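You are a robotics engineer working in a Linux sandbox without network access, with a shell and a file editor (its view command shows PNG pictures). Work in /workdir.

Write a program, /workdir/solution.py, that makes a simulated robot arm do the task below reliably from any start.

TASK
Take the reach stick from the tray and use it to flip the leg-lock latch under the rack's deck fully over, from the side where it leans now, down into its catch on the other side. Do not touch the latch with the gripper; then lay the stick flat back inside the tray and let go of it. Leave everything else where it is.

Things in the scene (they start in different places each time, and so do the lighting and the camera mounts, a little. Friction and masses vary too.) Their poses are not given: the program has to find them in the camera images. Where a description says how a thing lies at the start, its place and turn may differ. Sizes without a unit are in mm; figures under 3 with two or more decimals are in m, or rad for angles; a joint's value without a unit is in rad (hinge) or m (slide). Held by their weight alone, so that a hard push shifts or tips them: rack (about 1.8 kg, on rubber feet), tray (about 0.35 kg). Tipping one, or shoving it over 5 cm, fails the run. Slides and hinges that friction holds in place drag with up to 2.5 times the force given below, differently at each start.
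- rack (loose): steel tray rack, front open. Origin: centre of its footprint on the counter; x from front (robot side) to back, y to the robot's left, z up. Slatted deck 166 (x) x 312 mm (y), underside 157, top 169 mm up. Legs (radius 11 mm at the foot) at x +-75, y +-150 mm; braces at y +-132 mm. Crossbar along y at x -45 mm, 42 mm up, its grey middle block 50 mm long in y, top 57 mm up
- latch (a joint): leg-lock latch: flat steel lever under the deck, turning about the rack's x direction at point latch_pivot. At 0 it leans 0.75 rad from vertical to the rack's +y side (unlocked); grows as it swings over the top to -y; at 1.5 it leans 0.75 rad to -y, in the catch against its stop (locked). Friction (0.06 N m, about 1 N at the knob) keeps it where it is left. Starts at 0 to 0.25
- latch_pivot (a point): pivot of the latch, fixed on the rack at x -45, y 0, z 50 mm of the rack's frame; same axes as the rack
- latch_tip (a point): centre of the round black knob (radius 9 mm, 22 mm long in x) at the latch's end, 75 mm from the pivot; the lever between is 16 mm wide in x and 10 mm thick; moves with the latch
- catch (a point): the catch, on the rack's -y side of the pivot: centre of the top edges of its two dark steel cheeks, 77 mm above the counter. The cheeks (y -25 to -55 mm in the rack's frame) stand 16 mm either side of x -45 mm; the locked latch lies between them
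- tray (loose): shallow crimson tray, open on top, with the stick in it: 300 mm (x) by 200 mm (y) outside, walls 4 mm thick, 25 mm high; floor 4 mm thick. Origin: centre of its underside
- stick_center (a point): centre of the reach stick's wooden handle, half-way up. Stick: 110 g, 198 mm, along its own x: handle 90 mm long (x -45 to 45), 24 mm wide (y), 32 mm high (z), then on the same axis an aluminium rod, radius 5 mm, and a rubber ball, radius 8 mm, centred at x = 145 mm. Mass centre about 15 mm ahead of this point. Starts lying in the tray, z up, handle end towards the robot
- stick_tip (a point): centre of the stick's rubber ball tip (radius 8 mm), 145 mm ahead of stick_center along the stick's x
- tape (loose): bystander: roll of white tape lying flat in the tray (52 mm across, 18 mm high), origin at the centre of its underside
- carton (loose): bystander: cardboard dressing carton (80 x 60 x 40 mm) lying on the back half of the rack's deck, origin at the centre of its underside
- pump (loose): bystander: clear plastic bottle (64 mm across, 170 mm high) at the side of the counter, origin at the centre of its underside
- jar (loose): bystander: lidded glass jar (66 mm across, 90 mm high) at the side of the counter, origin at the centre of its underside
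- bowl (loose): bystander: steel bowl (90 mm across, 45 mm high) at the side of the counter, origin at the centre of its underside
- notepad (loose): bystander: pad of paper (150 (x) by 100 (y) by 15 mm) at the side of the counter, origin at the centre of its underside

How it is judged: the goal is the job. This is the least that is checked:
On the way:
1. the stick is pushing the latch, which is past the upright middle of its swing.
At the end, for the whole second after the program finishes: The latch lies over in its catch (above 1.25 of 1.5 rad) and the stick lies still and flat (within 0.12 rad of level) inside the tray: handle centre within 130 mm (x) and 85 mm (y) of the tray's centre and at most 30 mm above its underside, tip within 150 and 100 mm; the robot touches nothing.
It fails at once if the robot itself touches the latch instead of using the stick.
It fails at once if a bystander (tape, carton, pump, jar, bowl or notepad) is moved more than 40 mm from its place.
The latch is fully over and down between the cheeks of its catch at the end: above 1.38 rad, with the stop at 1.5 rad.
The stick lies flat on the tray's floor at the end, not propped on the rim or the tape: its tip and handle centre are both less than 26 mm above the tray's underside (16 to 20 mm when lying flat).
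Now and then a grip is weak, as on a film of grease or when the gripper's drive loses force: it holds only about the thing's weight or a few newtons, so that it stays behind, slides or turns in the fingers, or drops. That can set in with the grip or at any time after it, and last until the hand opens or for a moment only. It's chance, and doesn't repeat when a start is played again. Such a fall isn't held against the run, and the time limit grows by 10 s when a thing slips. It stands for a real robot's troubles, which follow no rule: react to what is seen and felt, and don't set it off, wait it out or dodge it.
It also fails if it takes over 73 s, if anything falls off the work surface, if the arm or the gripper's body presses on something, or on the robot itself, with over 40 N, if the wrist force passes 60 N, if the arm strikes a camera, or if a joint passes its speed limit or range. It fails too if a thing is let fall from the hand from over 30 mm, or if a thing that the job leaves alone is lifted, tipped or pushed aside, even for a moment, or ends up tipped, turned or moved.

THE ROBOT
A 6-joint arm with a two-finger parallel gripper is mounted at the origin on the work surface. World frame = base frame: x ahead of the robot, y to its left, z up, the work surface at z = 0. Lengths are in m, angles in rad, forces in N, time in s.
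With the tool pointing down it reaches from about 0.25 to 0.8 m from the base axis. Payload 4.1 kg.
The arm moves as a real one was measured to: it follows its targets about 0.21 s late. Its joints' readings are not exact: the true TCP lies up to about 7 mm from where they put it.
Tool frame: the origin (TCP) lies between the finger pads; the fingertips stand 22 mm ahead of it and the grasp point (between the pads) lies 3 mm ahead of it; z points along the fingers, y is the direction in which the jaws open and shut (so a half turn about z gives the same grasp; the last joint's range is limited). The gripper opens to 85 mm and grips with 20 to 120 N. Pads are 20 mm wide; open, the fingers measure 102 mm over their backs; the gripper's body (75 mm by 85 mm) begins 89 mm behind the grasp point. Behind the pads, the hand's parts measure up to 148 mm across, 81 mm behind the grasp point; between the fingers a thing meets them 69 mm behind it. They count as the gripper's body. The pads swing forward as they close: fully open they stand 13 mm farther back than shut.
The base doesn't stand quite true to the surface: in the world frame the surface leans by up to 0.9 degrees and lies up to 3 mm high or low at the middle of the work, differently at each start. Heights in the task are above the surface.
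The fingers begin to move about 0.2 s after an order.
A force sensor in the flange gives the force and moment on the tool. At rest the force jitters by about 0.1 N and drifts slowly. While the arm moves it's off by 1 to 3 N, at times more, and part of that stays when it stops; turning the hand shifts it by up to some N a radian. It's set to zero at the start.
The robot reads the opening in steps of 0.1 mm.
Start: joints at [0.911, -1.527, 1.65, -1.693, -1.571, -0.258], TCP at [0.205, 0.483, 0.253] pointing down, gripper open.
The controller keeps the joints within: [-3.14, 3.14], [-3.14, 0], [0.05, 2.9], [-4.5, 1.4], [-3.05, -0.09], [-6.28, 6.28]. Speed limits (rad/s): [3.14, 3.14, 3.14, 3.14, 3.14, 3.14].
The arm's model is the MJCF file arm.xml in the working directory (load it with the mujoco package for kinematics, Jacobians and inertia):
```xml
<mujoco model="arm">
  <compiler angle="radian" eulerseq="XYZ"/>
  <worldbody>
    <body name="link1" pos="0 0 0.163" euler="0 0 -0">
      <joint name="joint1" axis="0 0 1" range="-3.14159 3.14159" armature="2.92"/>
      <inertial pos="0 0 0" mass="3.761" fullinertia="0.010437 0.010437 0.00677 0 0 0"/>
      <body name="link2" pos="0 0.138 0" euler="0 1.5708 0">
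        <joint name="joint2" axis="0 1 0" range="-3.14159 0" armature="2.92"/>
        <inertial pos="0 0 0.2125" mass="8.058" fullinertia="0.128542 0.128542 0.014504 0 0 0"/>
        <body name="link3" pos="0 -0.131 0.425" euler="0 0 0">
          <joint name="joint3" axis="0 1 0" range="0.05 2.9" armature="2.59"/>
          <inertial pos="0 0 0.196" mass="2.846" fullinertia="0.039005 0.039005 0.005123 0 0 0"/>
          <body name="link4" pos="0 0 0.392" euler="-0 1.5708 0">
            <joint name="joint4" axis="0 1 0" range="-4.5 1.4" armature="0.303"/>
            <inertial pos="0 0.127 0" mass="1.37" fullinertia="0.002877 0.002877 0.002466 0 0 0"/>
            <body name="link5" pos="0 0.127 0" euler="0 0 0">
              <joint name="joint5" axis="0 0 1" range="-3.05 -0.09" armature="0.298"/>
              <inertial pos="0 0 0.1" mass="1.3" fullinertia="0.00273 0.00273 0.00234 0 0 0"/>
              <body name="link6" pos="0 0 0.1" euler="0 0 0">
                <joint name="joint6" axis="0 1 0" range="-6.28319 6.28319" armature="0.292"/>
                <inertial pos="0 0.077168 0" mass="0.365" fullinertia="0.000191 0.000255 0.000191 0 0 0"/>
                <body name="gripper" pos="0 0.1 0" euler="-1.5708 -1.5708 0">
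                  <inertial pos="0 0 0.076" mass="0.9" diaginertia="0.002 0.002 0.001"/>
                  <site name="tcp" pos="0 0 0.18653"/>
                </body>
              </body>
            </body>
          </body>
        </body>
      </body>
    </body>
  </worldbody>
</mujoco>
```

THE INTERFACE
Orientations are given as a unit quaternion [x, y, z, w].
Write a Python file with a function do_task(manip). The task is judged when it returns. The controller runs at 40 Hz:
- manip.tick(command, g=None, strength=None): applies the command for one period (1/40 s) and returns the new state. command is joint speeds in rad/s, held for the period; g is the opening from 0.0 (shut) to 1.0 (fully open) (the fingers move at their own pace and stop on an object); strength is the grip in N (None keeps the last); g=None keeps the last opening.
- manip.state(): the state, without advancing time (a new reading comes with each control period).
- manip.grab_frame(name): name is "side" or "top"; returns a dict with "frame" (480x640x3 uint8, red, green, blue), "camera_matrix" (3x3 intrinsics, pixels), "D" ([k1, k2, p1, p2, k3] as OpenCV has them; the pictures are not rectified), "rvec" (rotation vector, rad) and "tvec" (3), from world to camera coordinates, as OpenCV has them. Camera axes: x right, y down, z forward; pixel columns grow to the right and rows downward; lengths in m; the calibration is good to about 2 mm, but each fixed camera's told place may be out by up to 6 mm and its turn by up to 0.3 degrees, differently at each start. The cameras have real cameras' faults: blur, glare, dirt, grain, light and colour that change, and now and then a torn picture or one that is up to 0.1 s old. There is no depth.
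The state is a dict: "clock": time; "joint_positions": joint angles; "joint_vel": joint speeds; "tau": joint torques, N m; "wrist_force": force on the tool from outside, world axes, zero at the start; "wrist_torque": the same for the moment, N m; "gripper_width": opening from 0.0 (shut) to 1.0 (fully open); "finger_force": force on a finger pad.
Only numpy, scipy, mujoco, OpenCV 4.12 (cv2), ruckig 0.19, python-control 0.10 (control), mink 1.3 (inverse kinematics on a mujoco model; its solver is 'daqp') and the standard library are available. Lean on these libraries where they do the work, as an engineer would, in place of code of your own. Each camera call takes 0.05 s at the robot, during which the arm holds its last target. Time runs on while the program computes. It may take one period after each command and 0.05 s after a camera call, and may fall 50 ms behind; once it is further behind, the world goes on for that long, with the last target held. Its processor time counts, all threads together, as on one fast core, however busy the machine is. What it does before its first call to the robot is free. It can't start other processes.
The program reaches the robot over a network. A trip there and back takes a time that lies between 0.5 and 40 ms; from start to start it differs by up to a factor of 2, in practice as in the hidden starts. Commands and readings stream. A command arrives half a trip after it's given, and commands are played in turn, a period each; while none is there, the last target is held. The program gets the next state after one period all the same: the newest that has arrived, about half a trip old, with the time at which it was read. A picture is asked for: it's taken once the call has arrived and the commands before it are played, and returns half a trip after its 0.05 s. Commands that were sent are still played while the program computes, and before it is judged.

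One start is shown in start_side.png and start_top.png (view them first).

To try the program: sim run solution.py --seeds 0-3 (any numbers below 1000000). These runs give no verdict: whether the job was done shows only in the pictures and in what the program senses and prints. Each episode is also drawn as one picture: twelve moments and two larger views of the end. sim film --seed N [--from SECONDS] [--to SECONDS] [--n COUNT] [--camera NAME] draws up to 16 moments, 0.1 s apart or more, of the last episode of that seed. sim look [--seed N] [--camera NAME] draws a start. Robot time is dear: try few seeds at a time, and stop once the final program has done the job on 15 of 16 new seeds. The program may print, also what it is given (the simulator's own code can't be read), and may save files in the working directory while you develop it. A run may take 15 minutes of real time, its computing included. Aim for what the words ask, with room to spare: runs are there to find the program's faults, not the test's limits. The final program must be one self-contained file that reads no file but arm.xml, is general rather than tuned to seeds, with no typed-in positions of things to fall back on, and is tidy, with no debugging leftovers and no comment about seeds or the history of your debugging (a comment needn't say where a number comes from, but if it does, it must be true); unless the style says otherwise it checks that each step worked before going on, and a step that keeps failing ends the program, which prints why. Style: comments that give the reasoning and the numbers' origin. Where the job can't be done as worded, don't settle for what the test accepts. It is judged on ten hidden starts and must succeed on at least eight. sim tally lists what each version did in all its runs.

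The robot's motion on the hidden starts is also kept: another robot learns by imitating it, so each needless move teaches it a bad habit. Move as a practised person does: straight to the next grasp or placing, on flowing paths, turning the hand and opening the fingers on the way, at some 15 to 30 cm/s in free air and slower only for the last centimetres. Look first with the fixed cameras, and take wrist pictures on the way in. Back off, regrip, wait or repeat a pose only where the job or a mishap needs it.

View /workdir/start_side.png

View /workdir/start_top.png

```bash
cd /workdir; ls -la; cat arm.xml | head -5; sim --help; sim run --help; sim look --help; sim film --help; nproc; python --version
```

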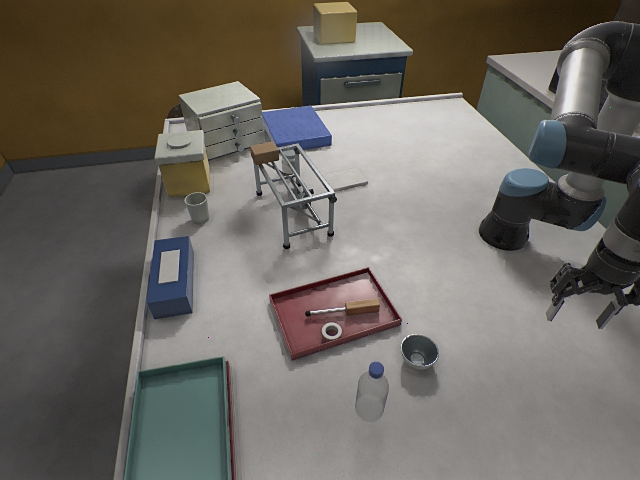

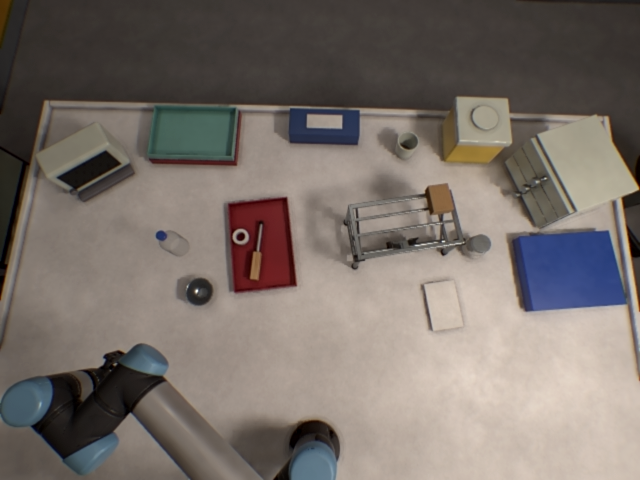

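```text
total 704
drwxr-xr-x  3 agent agent   4096 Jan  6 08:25 .
drwxr-xr-x 23 root  root    4096 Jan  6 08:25 ..
-rw-r--r--  1 agent agent   1909 Jan  1  1970 arm.xml
drwxr-xr-x  2 agent agent   4096 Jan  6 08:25 pics
-rw-r--r--  1 agent agent 392771 Jan  1  1970 start_side.png
-rw-r--r--  1 agent agent 309529 Jan  1  1970 start_top.png
<mujoco model="arm">
  <compiler angle="radian" eulerseq="XYZ"/>
  <worldbody>
    <body name="link1" pos="0 0 0.163" euler="0 0 -0">
      <joint name="joint1" axis="0 0 1" range="-3.14159 3.14159" armature="2.92"/>
usage: sim [-h] {run,look,film,tally} ...

positional arguments:
  {run,look,film,tally}

options:
  -h, --help            show this help message and exit
usage: sim run [-h] [--seeds SEEDS] [--film] program

positional arguments:
  program

options:
  -h, --help     show this help message and exit
  --seeds SEEDS
  --film
usage: sim look [-h] [--seed SEED] [--camera CAMERA]

options:
  -h, --help       show this help message and exit
  --seed SEED
  --camera CAMERA
usage: sim film [-h] [--seed SEED] [--from START] [--to STOP] [--n N]
                [--camera CAMERA]

options:
  -h, --help       show this help message and exit
  --seed SEED
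  --from START
  --to STOP
  --n N
  --camera CAMERA
4
Python 3.13.15
```

```bash
cd /workdir; mkdir -p dev data; cat > dev/grab.py <<'E'
import numpy as np, pickle, time, os
def do_task(manip):
    out={'s':manip.state(),'side':[],'top':[]}
    for i in range(4):
        for n in ('side','top'):
            out[n].append(manip.grab_frame(n))
    k=len([f for f in os.listdir('data') if f.startswith('g')])
    pickle.dump(out,open('data/g%03d.pkl'%k,'wb'))
    print(k,manip.state())
    for n in ('side','top'):
        print({a:b for a,b in out[n][0].items() if a!='frame'})
E
time sim run dev/grab.py --seeds 0-1; ls pics data; sim look --seed 2; sim tally
```

```text
seed 0: ran (1.73 s)
  peaks (forces smoothed over 0.04 s; joint_speed as a share of its limit): {'wrist_N': 0.03, 'joint_speed': 0.0}
  printed:
    1 {'clock': 0.4333, 'joint_positions': array([ 0.910908, -1.527108,  1.649616, -1.693176, -1.570848, -0.258156]), 'joint_vel': array([ 9.81159052e-04, -8.47410297e-05,  9.84112952e-04,  1.53781728e-03,
           -1.93581475e-03, -2.91526855e-03]), 'tau': array([-3.56251623e-02, -2.52792106e+01, -2.29049453e+01, -2.48497045e+00,
            1.44434345e-02, -1.60184729e-03]), 'wrist_force': array([-0.08700501,  0.027754  , -0.09607145]), 'wrist_torque': array([-1.91192671e-03, -1.14384336e-03,  6.14005065e-05]), 'finger_force': 0.0, 'gripper_width': 1.0001170960187353}
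    {'camera_matrix': array([[411.68,   0.  , 319.5 ],
           [  0.  , 411.68, 239.5 ],
           [  0.  ,   0.  ,   1.  ]]), 'D': array([0., 0., 0., 0., 0.]), 'rvec': array([ 0.2502292 ,  2.78996281, -1.20818782]), 'tvec': array([0.59087689, 0.01555229, 1.31810503])}
    {'camera_matrix': array([[391.42,   0.  , 319.06],
           [  0.  , 390.97, 238.53],
           [  0.  ,   0.  ,   1.  ]]), 'D': array([-0.05472,  0.0615 ,  0.0004 ,  0.00075, -0.02051]), 'rvec': array([ 2.07292407, -2.1266482 ,  0.22699284]), 'tvec': array([0.02075195, 0.61560852, 1.12876068])}
seed 1: ran (1.72 s)
  peaks (forces smoothed over 0.04 s; joint_speed as a share of its limit): {'wrist_N': 0.02, 'joint_speed': 0.0}
  printed:
    0 {'clock': 0.4167, 'joint_positions': array([ 0.91092 , -1.527108,  1.649628, -1.693164, -1.570776, -0.258144]), 'joint_vel': array([ 0.00058795, -0.00052642,  0.00041118, -0.0026115 ,  0.00030954,
            0.00043017]), 'tau': array([-3.82078452e-01, -2.46654417e+01, -2.29745982e+01, -2.53246304e+00,
           -2.37564651e-02,  7.75967782e-03]), 'wrist_force': array([ 0.38224744,  0.39816349, -0.25765203]), 'wrist_torque': array([ 0.00357012, -0.00208802,  0.00029573]), 'finger_force': 0.0, 'gripper_width': 1.0001170960187353}
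    {'camera_matrix': array([[411.68,   0.  , 319.5 ],
           [  0.  , 411.68, 239.5 ],
           [  0.  ,   0.  ,   1.  ]]), 'D': array([0., 0., 0., 0., 0.]), 'rvec': array([ 0.31102847,  2.78663473, -1.21800533]), 'tvec': array([ 0.58388343, -0.01670131,  1.34283584])}
    {'camera_matrix': array([[391.42,   0.  , 319.06],
           [  0.  , 390.97, 238.53],
           [  0.  ,   0.  ,   1.  ]]), 'D': array([-0.05472,  0.0615 ,  0.0004 ,  0.00075, -0.02051]), 'rvec': array([ 2.06159783, -2.14548086,  0.22657413]), 'tvec': array([0.04531811, 0.61215804, 1.15291127])}
2 run
data:
g000.pkl
g001.pkl

pics:
picture: /workdir/pics/look_1.png
version 1, dev/grab.py: 2 runs, on seeds 0-1; peak wrist force 0 N, highest fall 0 mm, largest shift of a thing to be left alone 0 mm
The program as it stands hasn't run.

real	0m5.308s
user	0m0.021s
sys	0m0.008s
```

```bash
cd /workdir; mv data/g001.pkl data/s0.pkl; mv data/g000.pkl data/s1.pkl; cat > dev/grab.py <<'E'
import numpy as np, pickle, time, os
def do_task(manip):
    out={'s':manip.state(),'side':[],'top':[]}
    for i in range(4):
        for n in ('side','top'):
            out[n].append(manip.grab_frame(n))
    k=int(abs(out['top'][0]['tvec'][0])*1e7)
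    pickle.dump(out,open('data/g%d.pkl'%k,'wb'))
    print('file',k)
E
sim run dev/grab.py --seeds 2-13 > /tmp/o.txt; python - <<'E'
import re,os
t=open('/tmp/o.txt').read()
for s,k in re.findall(r'seed (\d+):.*?file (\d+)',t,re.S): os.rename(f'data/g{k}.pkl',f'data/s{s}.pkl')
E
ls data pics; tail -5 /tmp/o.txt
cat > dev/mont.py <<'E'
import pickle,cv2,numpy as np
for n in('top','side'):
    ims=[]
    for s in range(12):
        d=pickle.load(open(f'data/s{s}.pkl','rb'))
        im=d[n][0]['frame'][:,:,::-1]
        im=im[130:370,120:540] if n=='top' else im[100:420,140:560]
        im=im.copy();cv2.putText(im,str(s),(5,20),0,.7,(0,255,0),2);ims.append(im)
    cv2.imwrite(f'/tmp/m_{n}.png',np.vstack([np.hstack(ims[i:i+4]) for i in range(0,12,4)]))
E
python dev/mont.py
```

View /tmp/m_top.png

View /tmp/m_side.png

View /workdir/pics/look_1.png

```text
data:
s0.pkl
s1.pkl
s10.pkl
s11.pkl
s12.pkl
s13.pkl
s2.pkl
s3.pkl
s4.pkl
s5.pkl
s6.pkl
s7.pkl
s8.pkl
s9.pkl

pics:
look_1.png
seed 13: ran (1.72 s)
  peaks (forces smoothed over 0.04 s; joint_speed as a share of its limit): {'wrist_N': 0.03, 'joint_speed': 0.0}
  printed:
    file 258525
12 run
```

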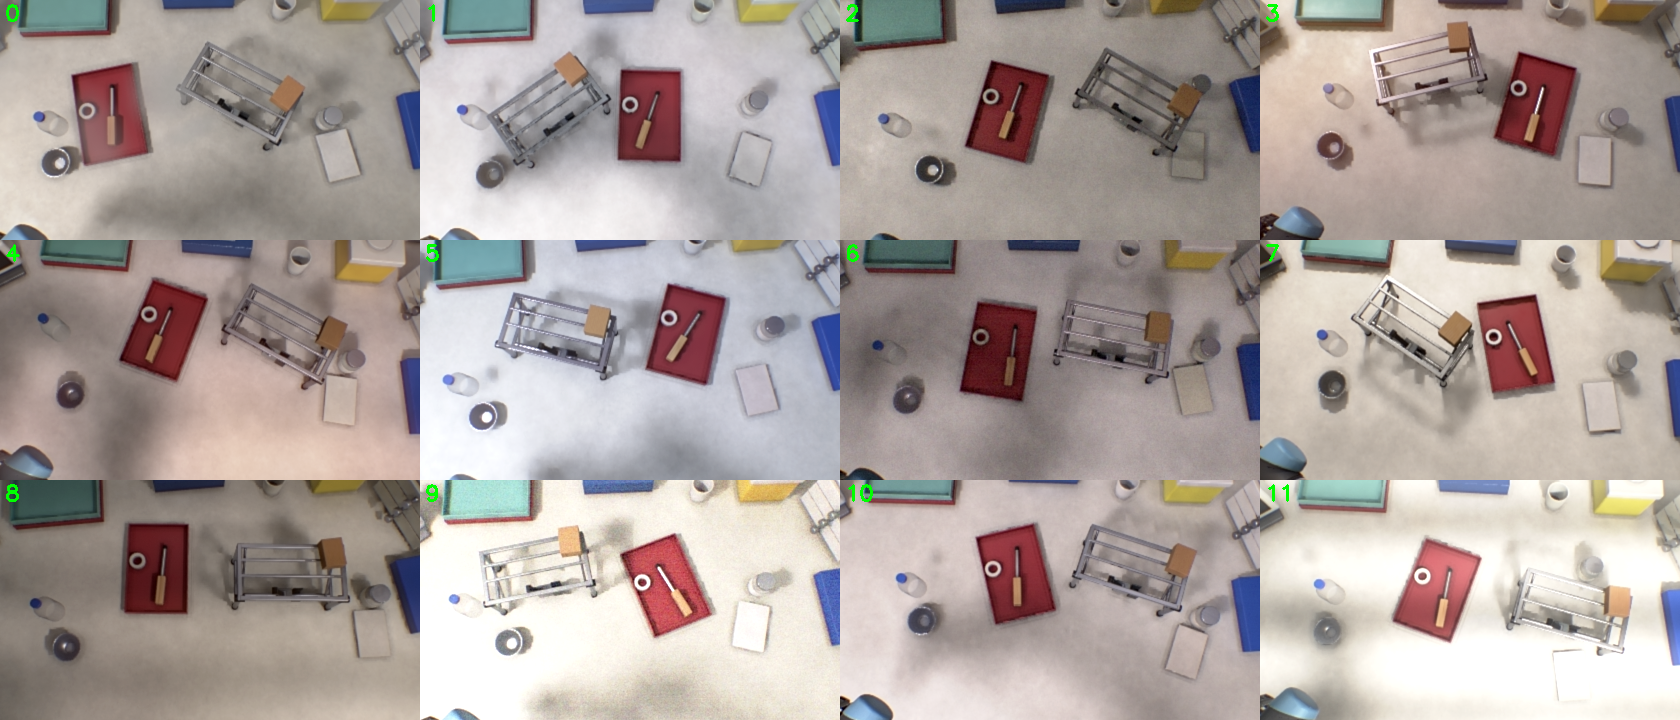

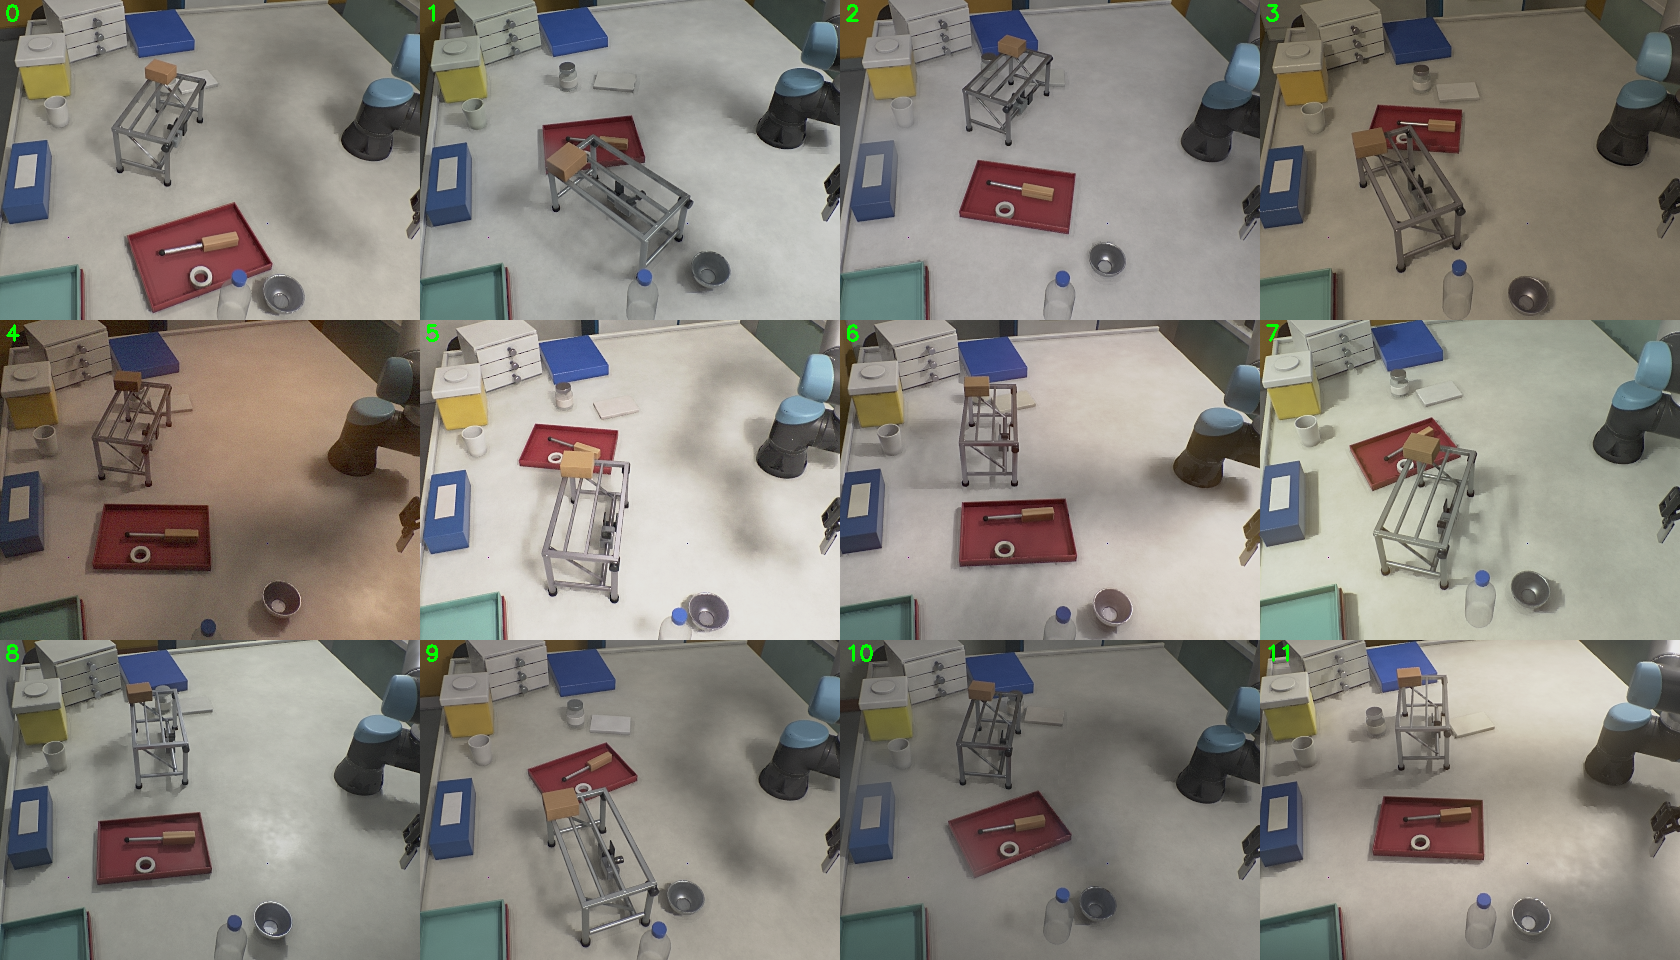

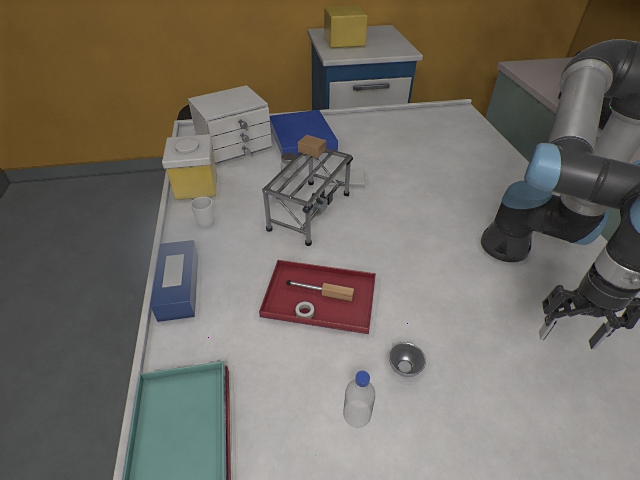

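```bash
cd /workdir; cat > dev/zoom.py <<'E'
import pickle,cv2,numpy as np
def Z(s,n,x,y,w,h,k):
    d=pickle.load(open(f'data/s{s}.pkl','rb'))
    im=np.median([f['frame'] for f in d[n]],0).astype(np.uint8)[:,:,::-1]
    return cv2.resize(im[y:y+h,x:x+w],None,fx=k,fy=k,interpolation=cv2.INTER_CUBIC)
a=np.hstack([Z(1,'side',250,220,170,170,5),Z(9,'side',230,240,170,170,5)])
b=np.hstack([Z(3,'top',210,120,170,170,5),Z(5,'side',230,220,170,170,5)])
cv2.imwrite('/tmp/z.png',np.vstack([a,b]))
for n in('top','side'):
    d=pickle.load(open(f'data/s0.pkl','rb'))[n][0]
    R=cv2.Rodrigues(d['rvec'])[0];print(-R.T@d['tvec'])
E
python dev/zoom.py
```

View /tmp/z.png

```text
[ 3.50808836e-01 -9.07568878e-04  1.23710853e+00]
[0.77371894 0.82285578 0.9005807 ]
```

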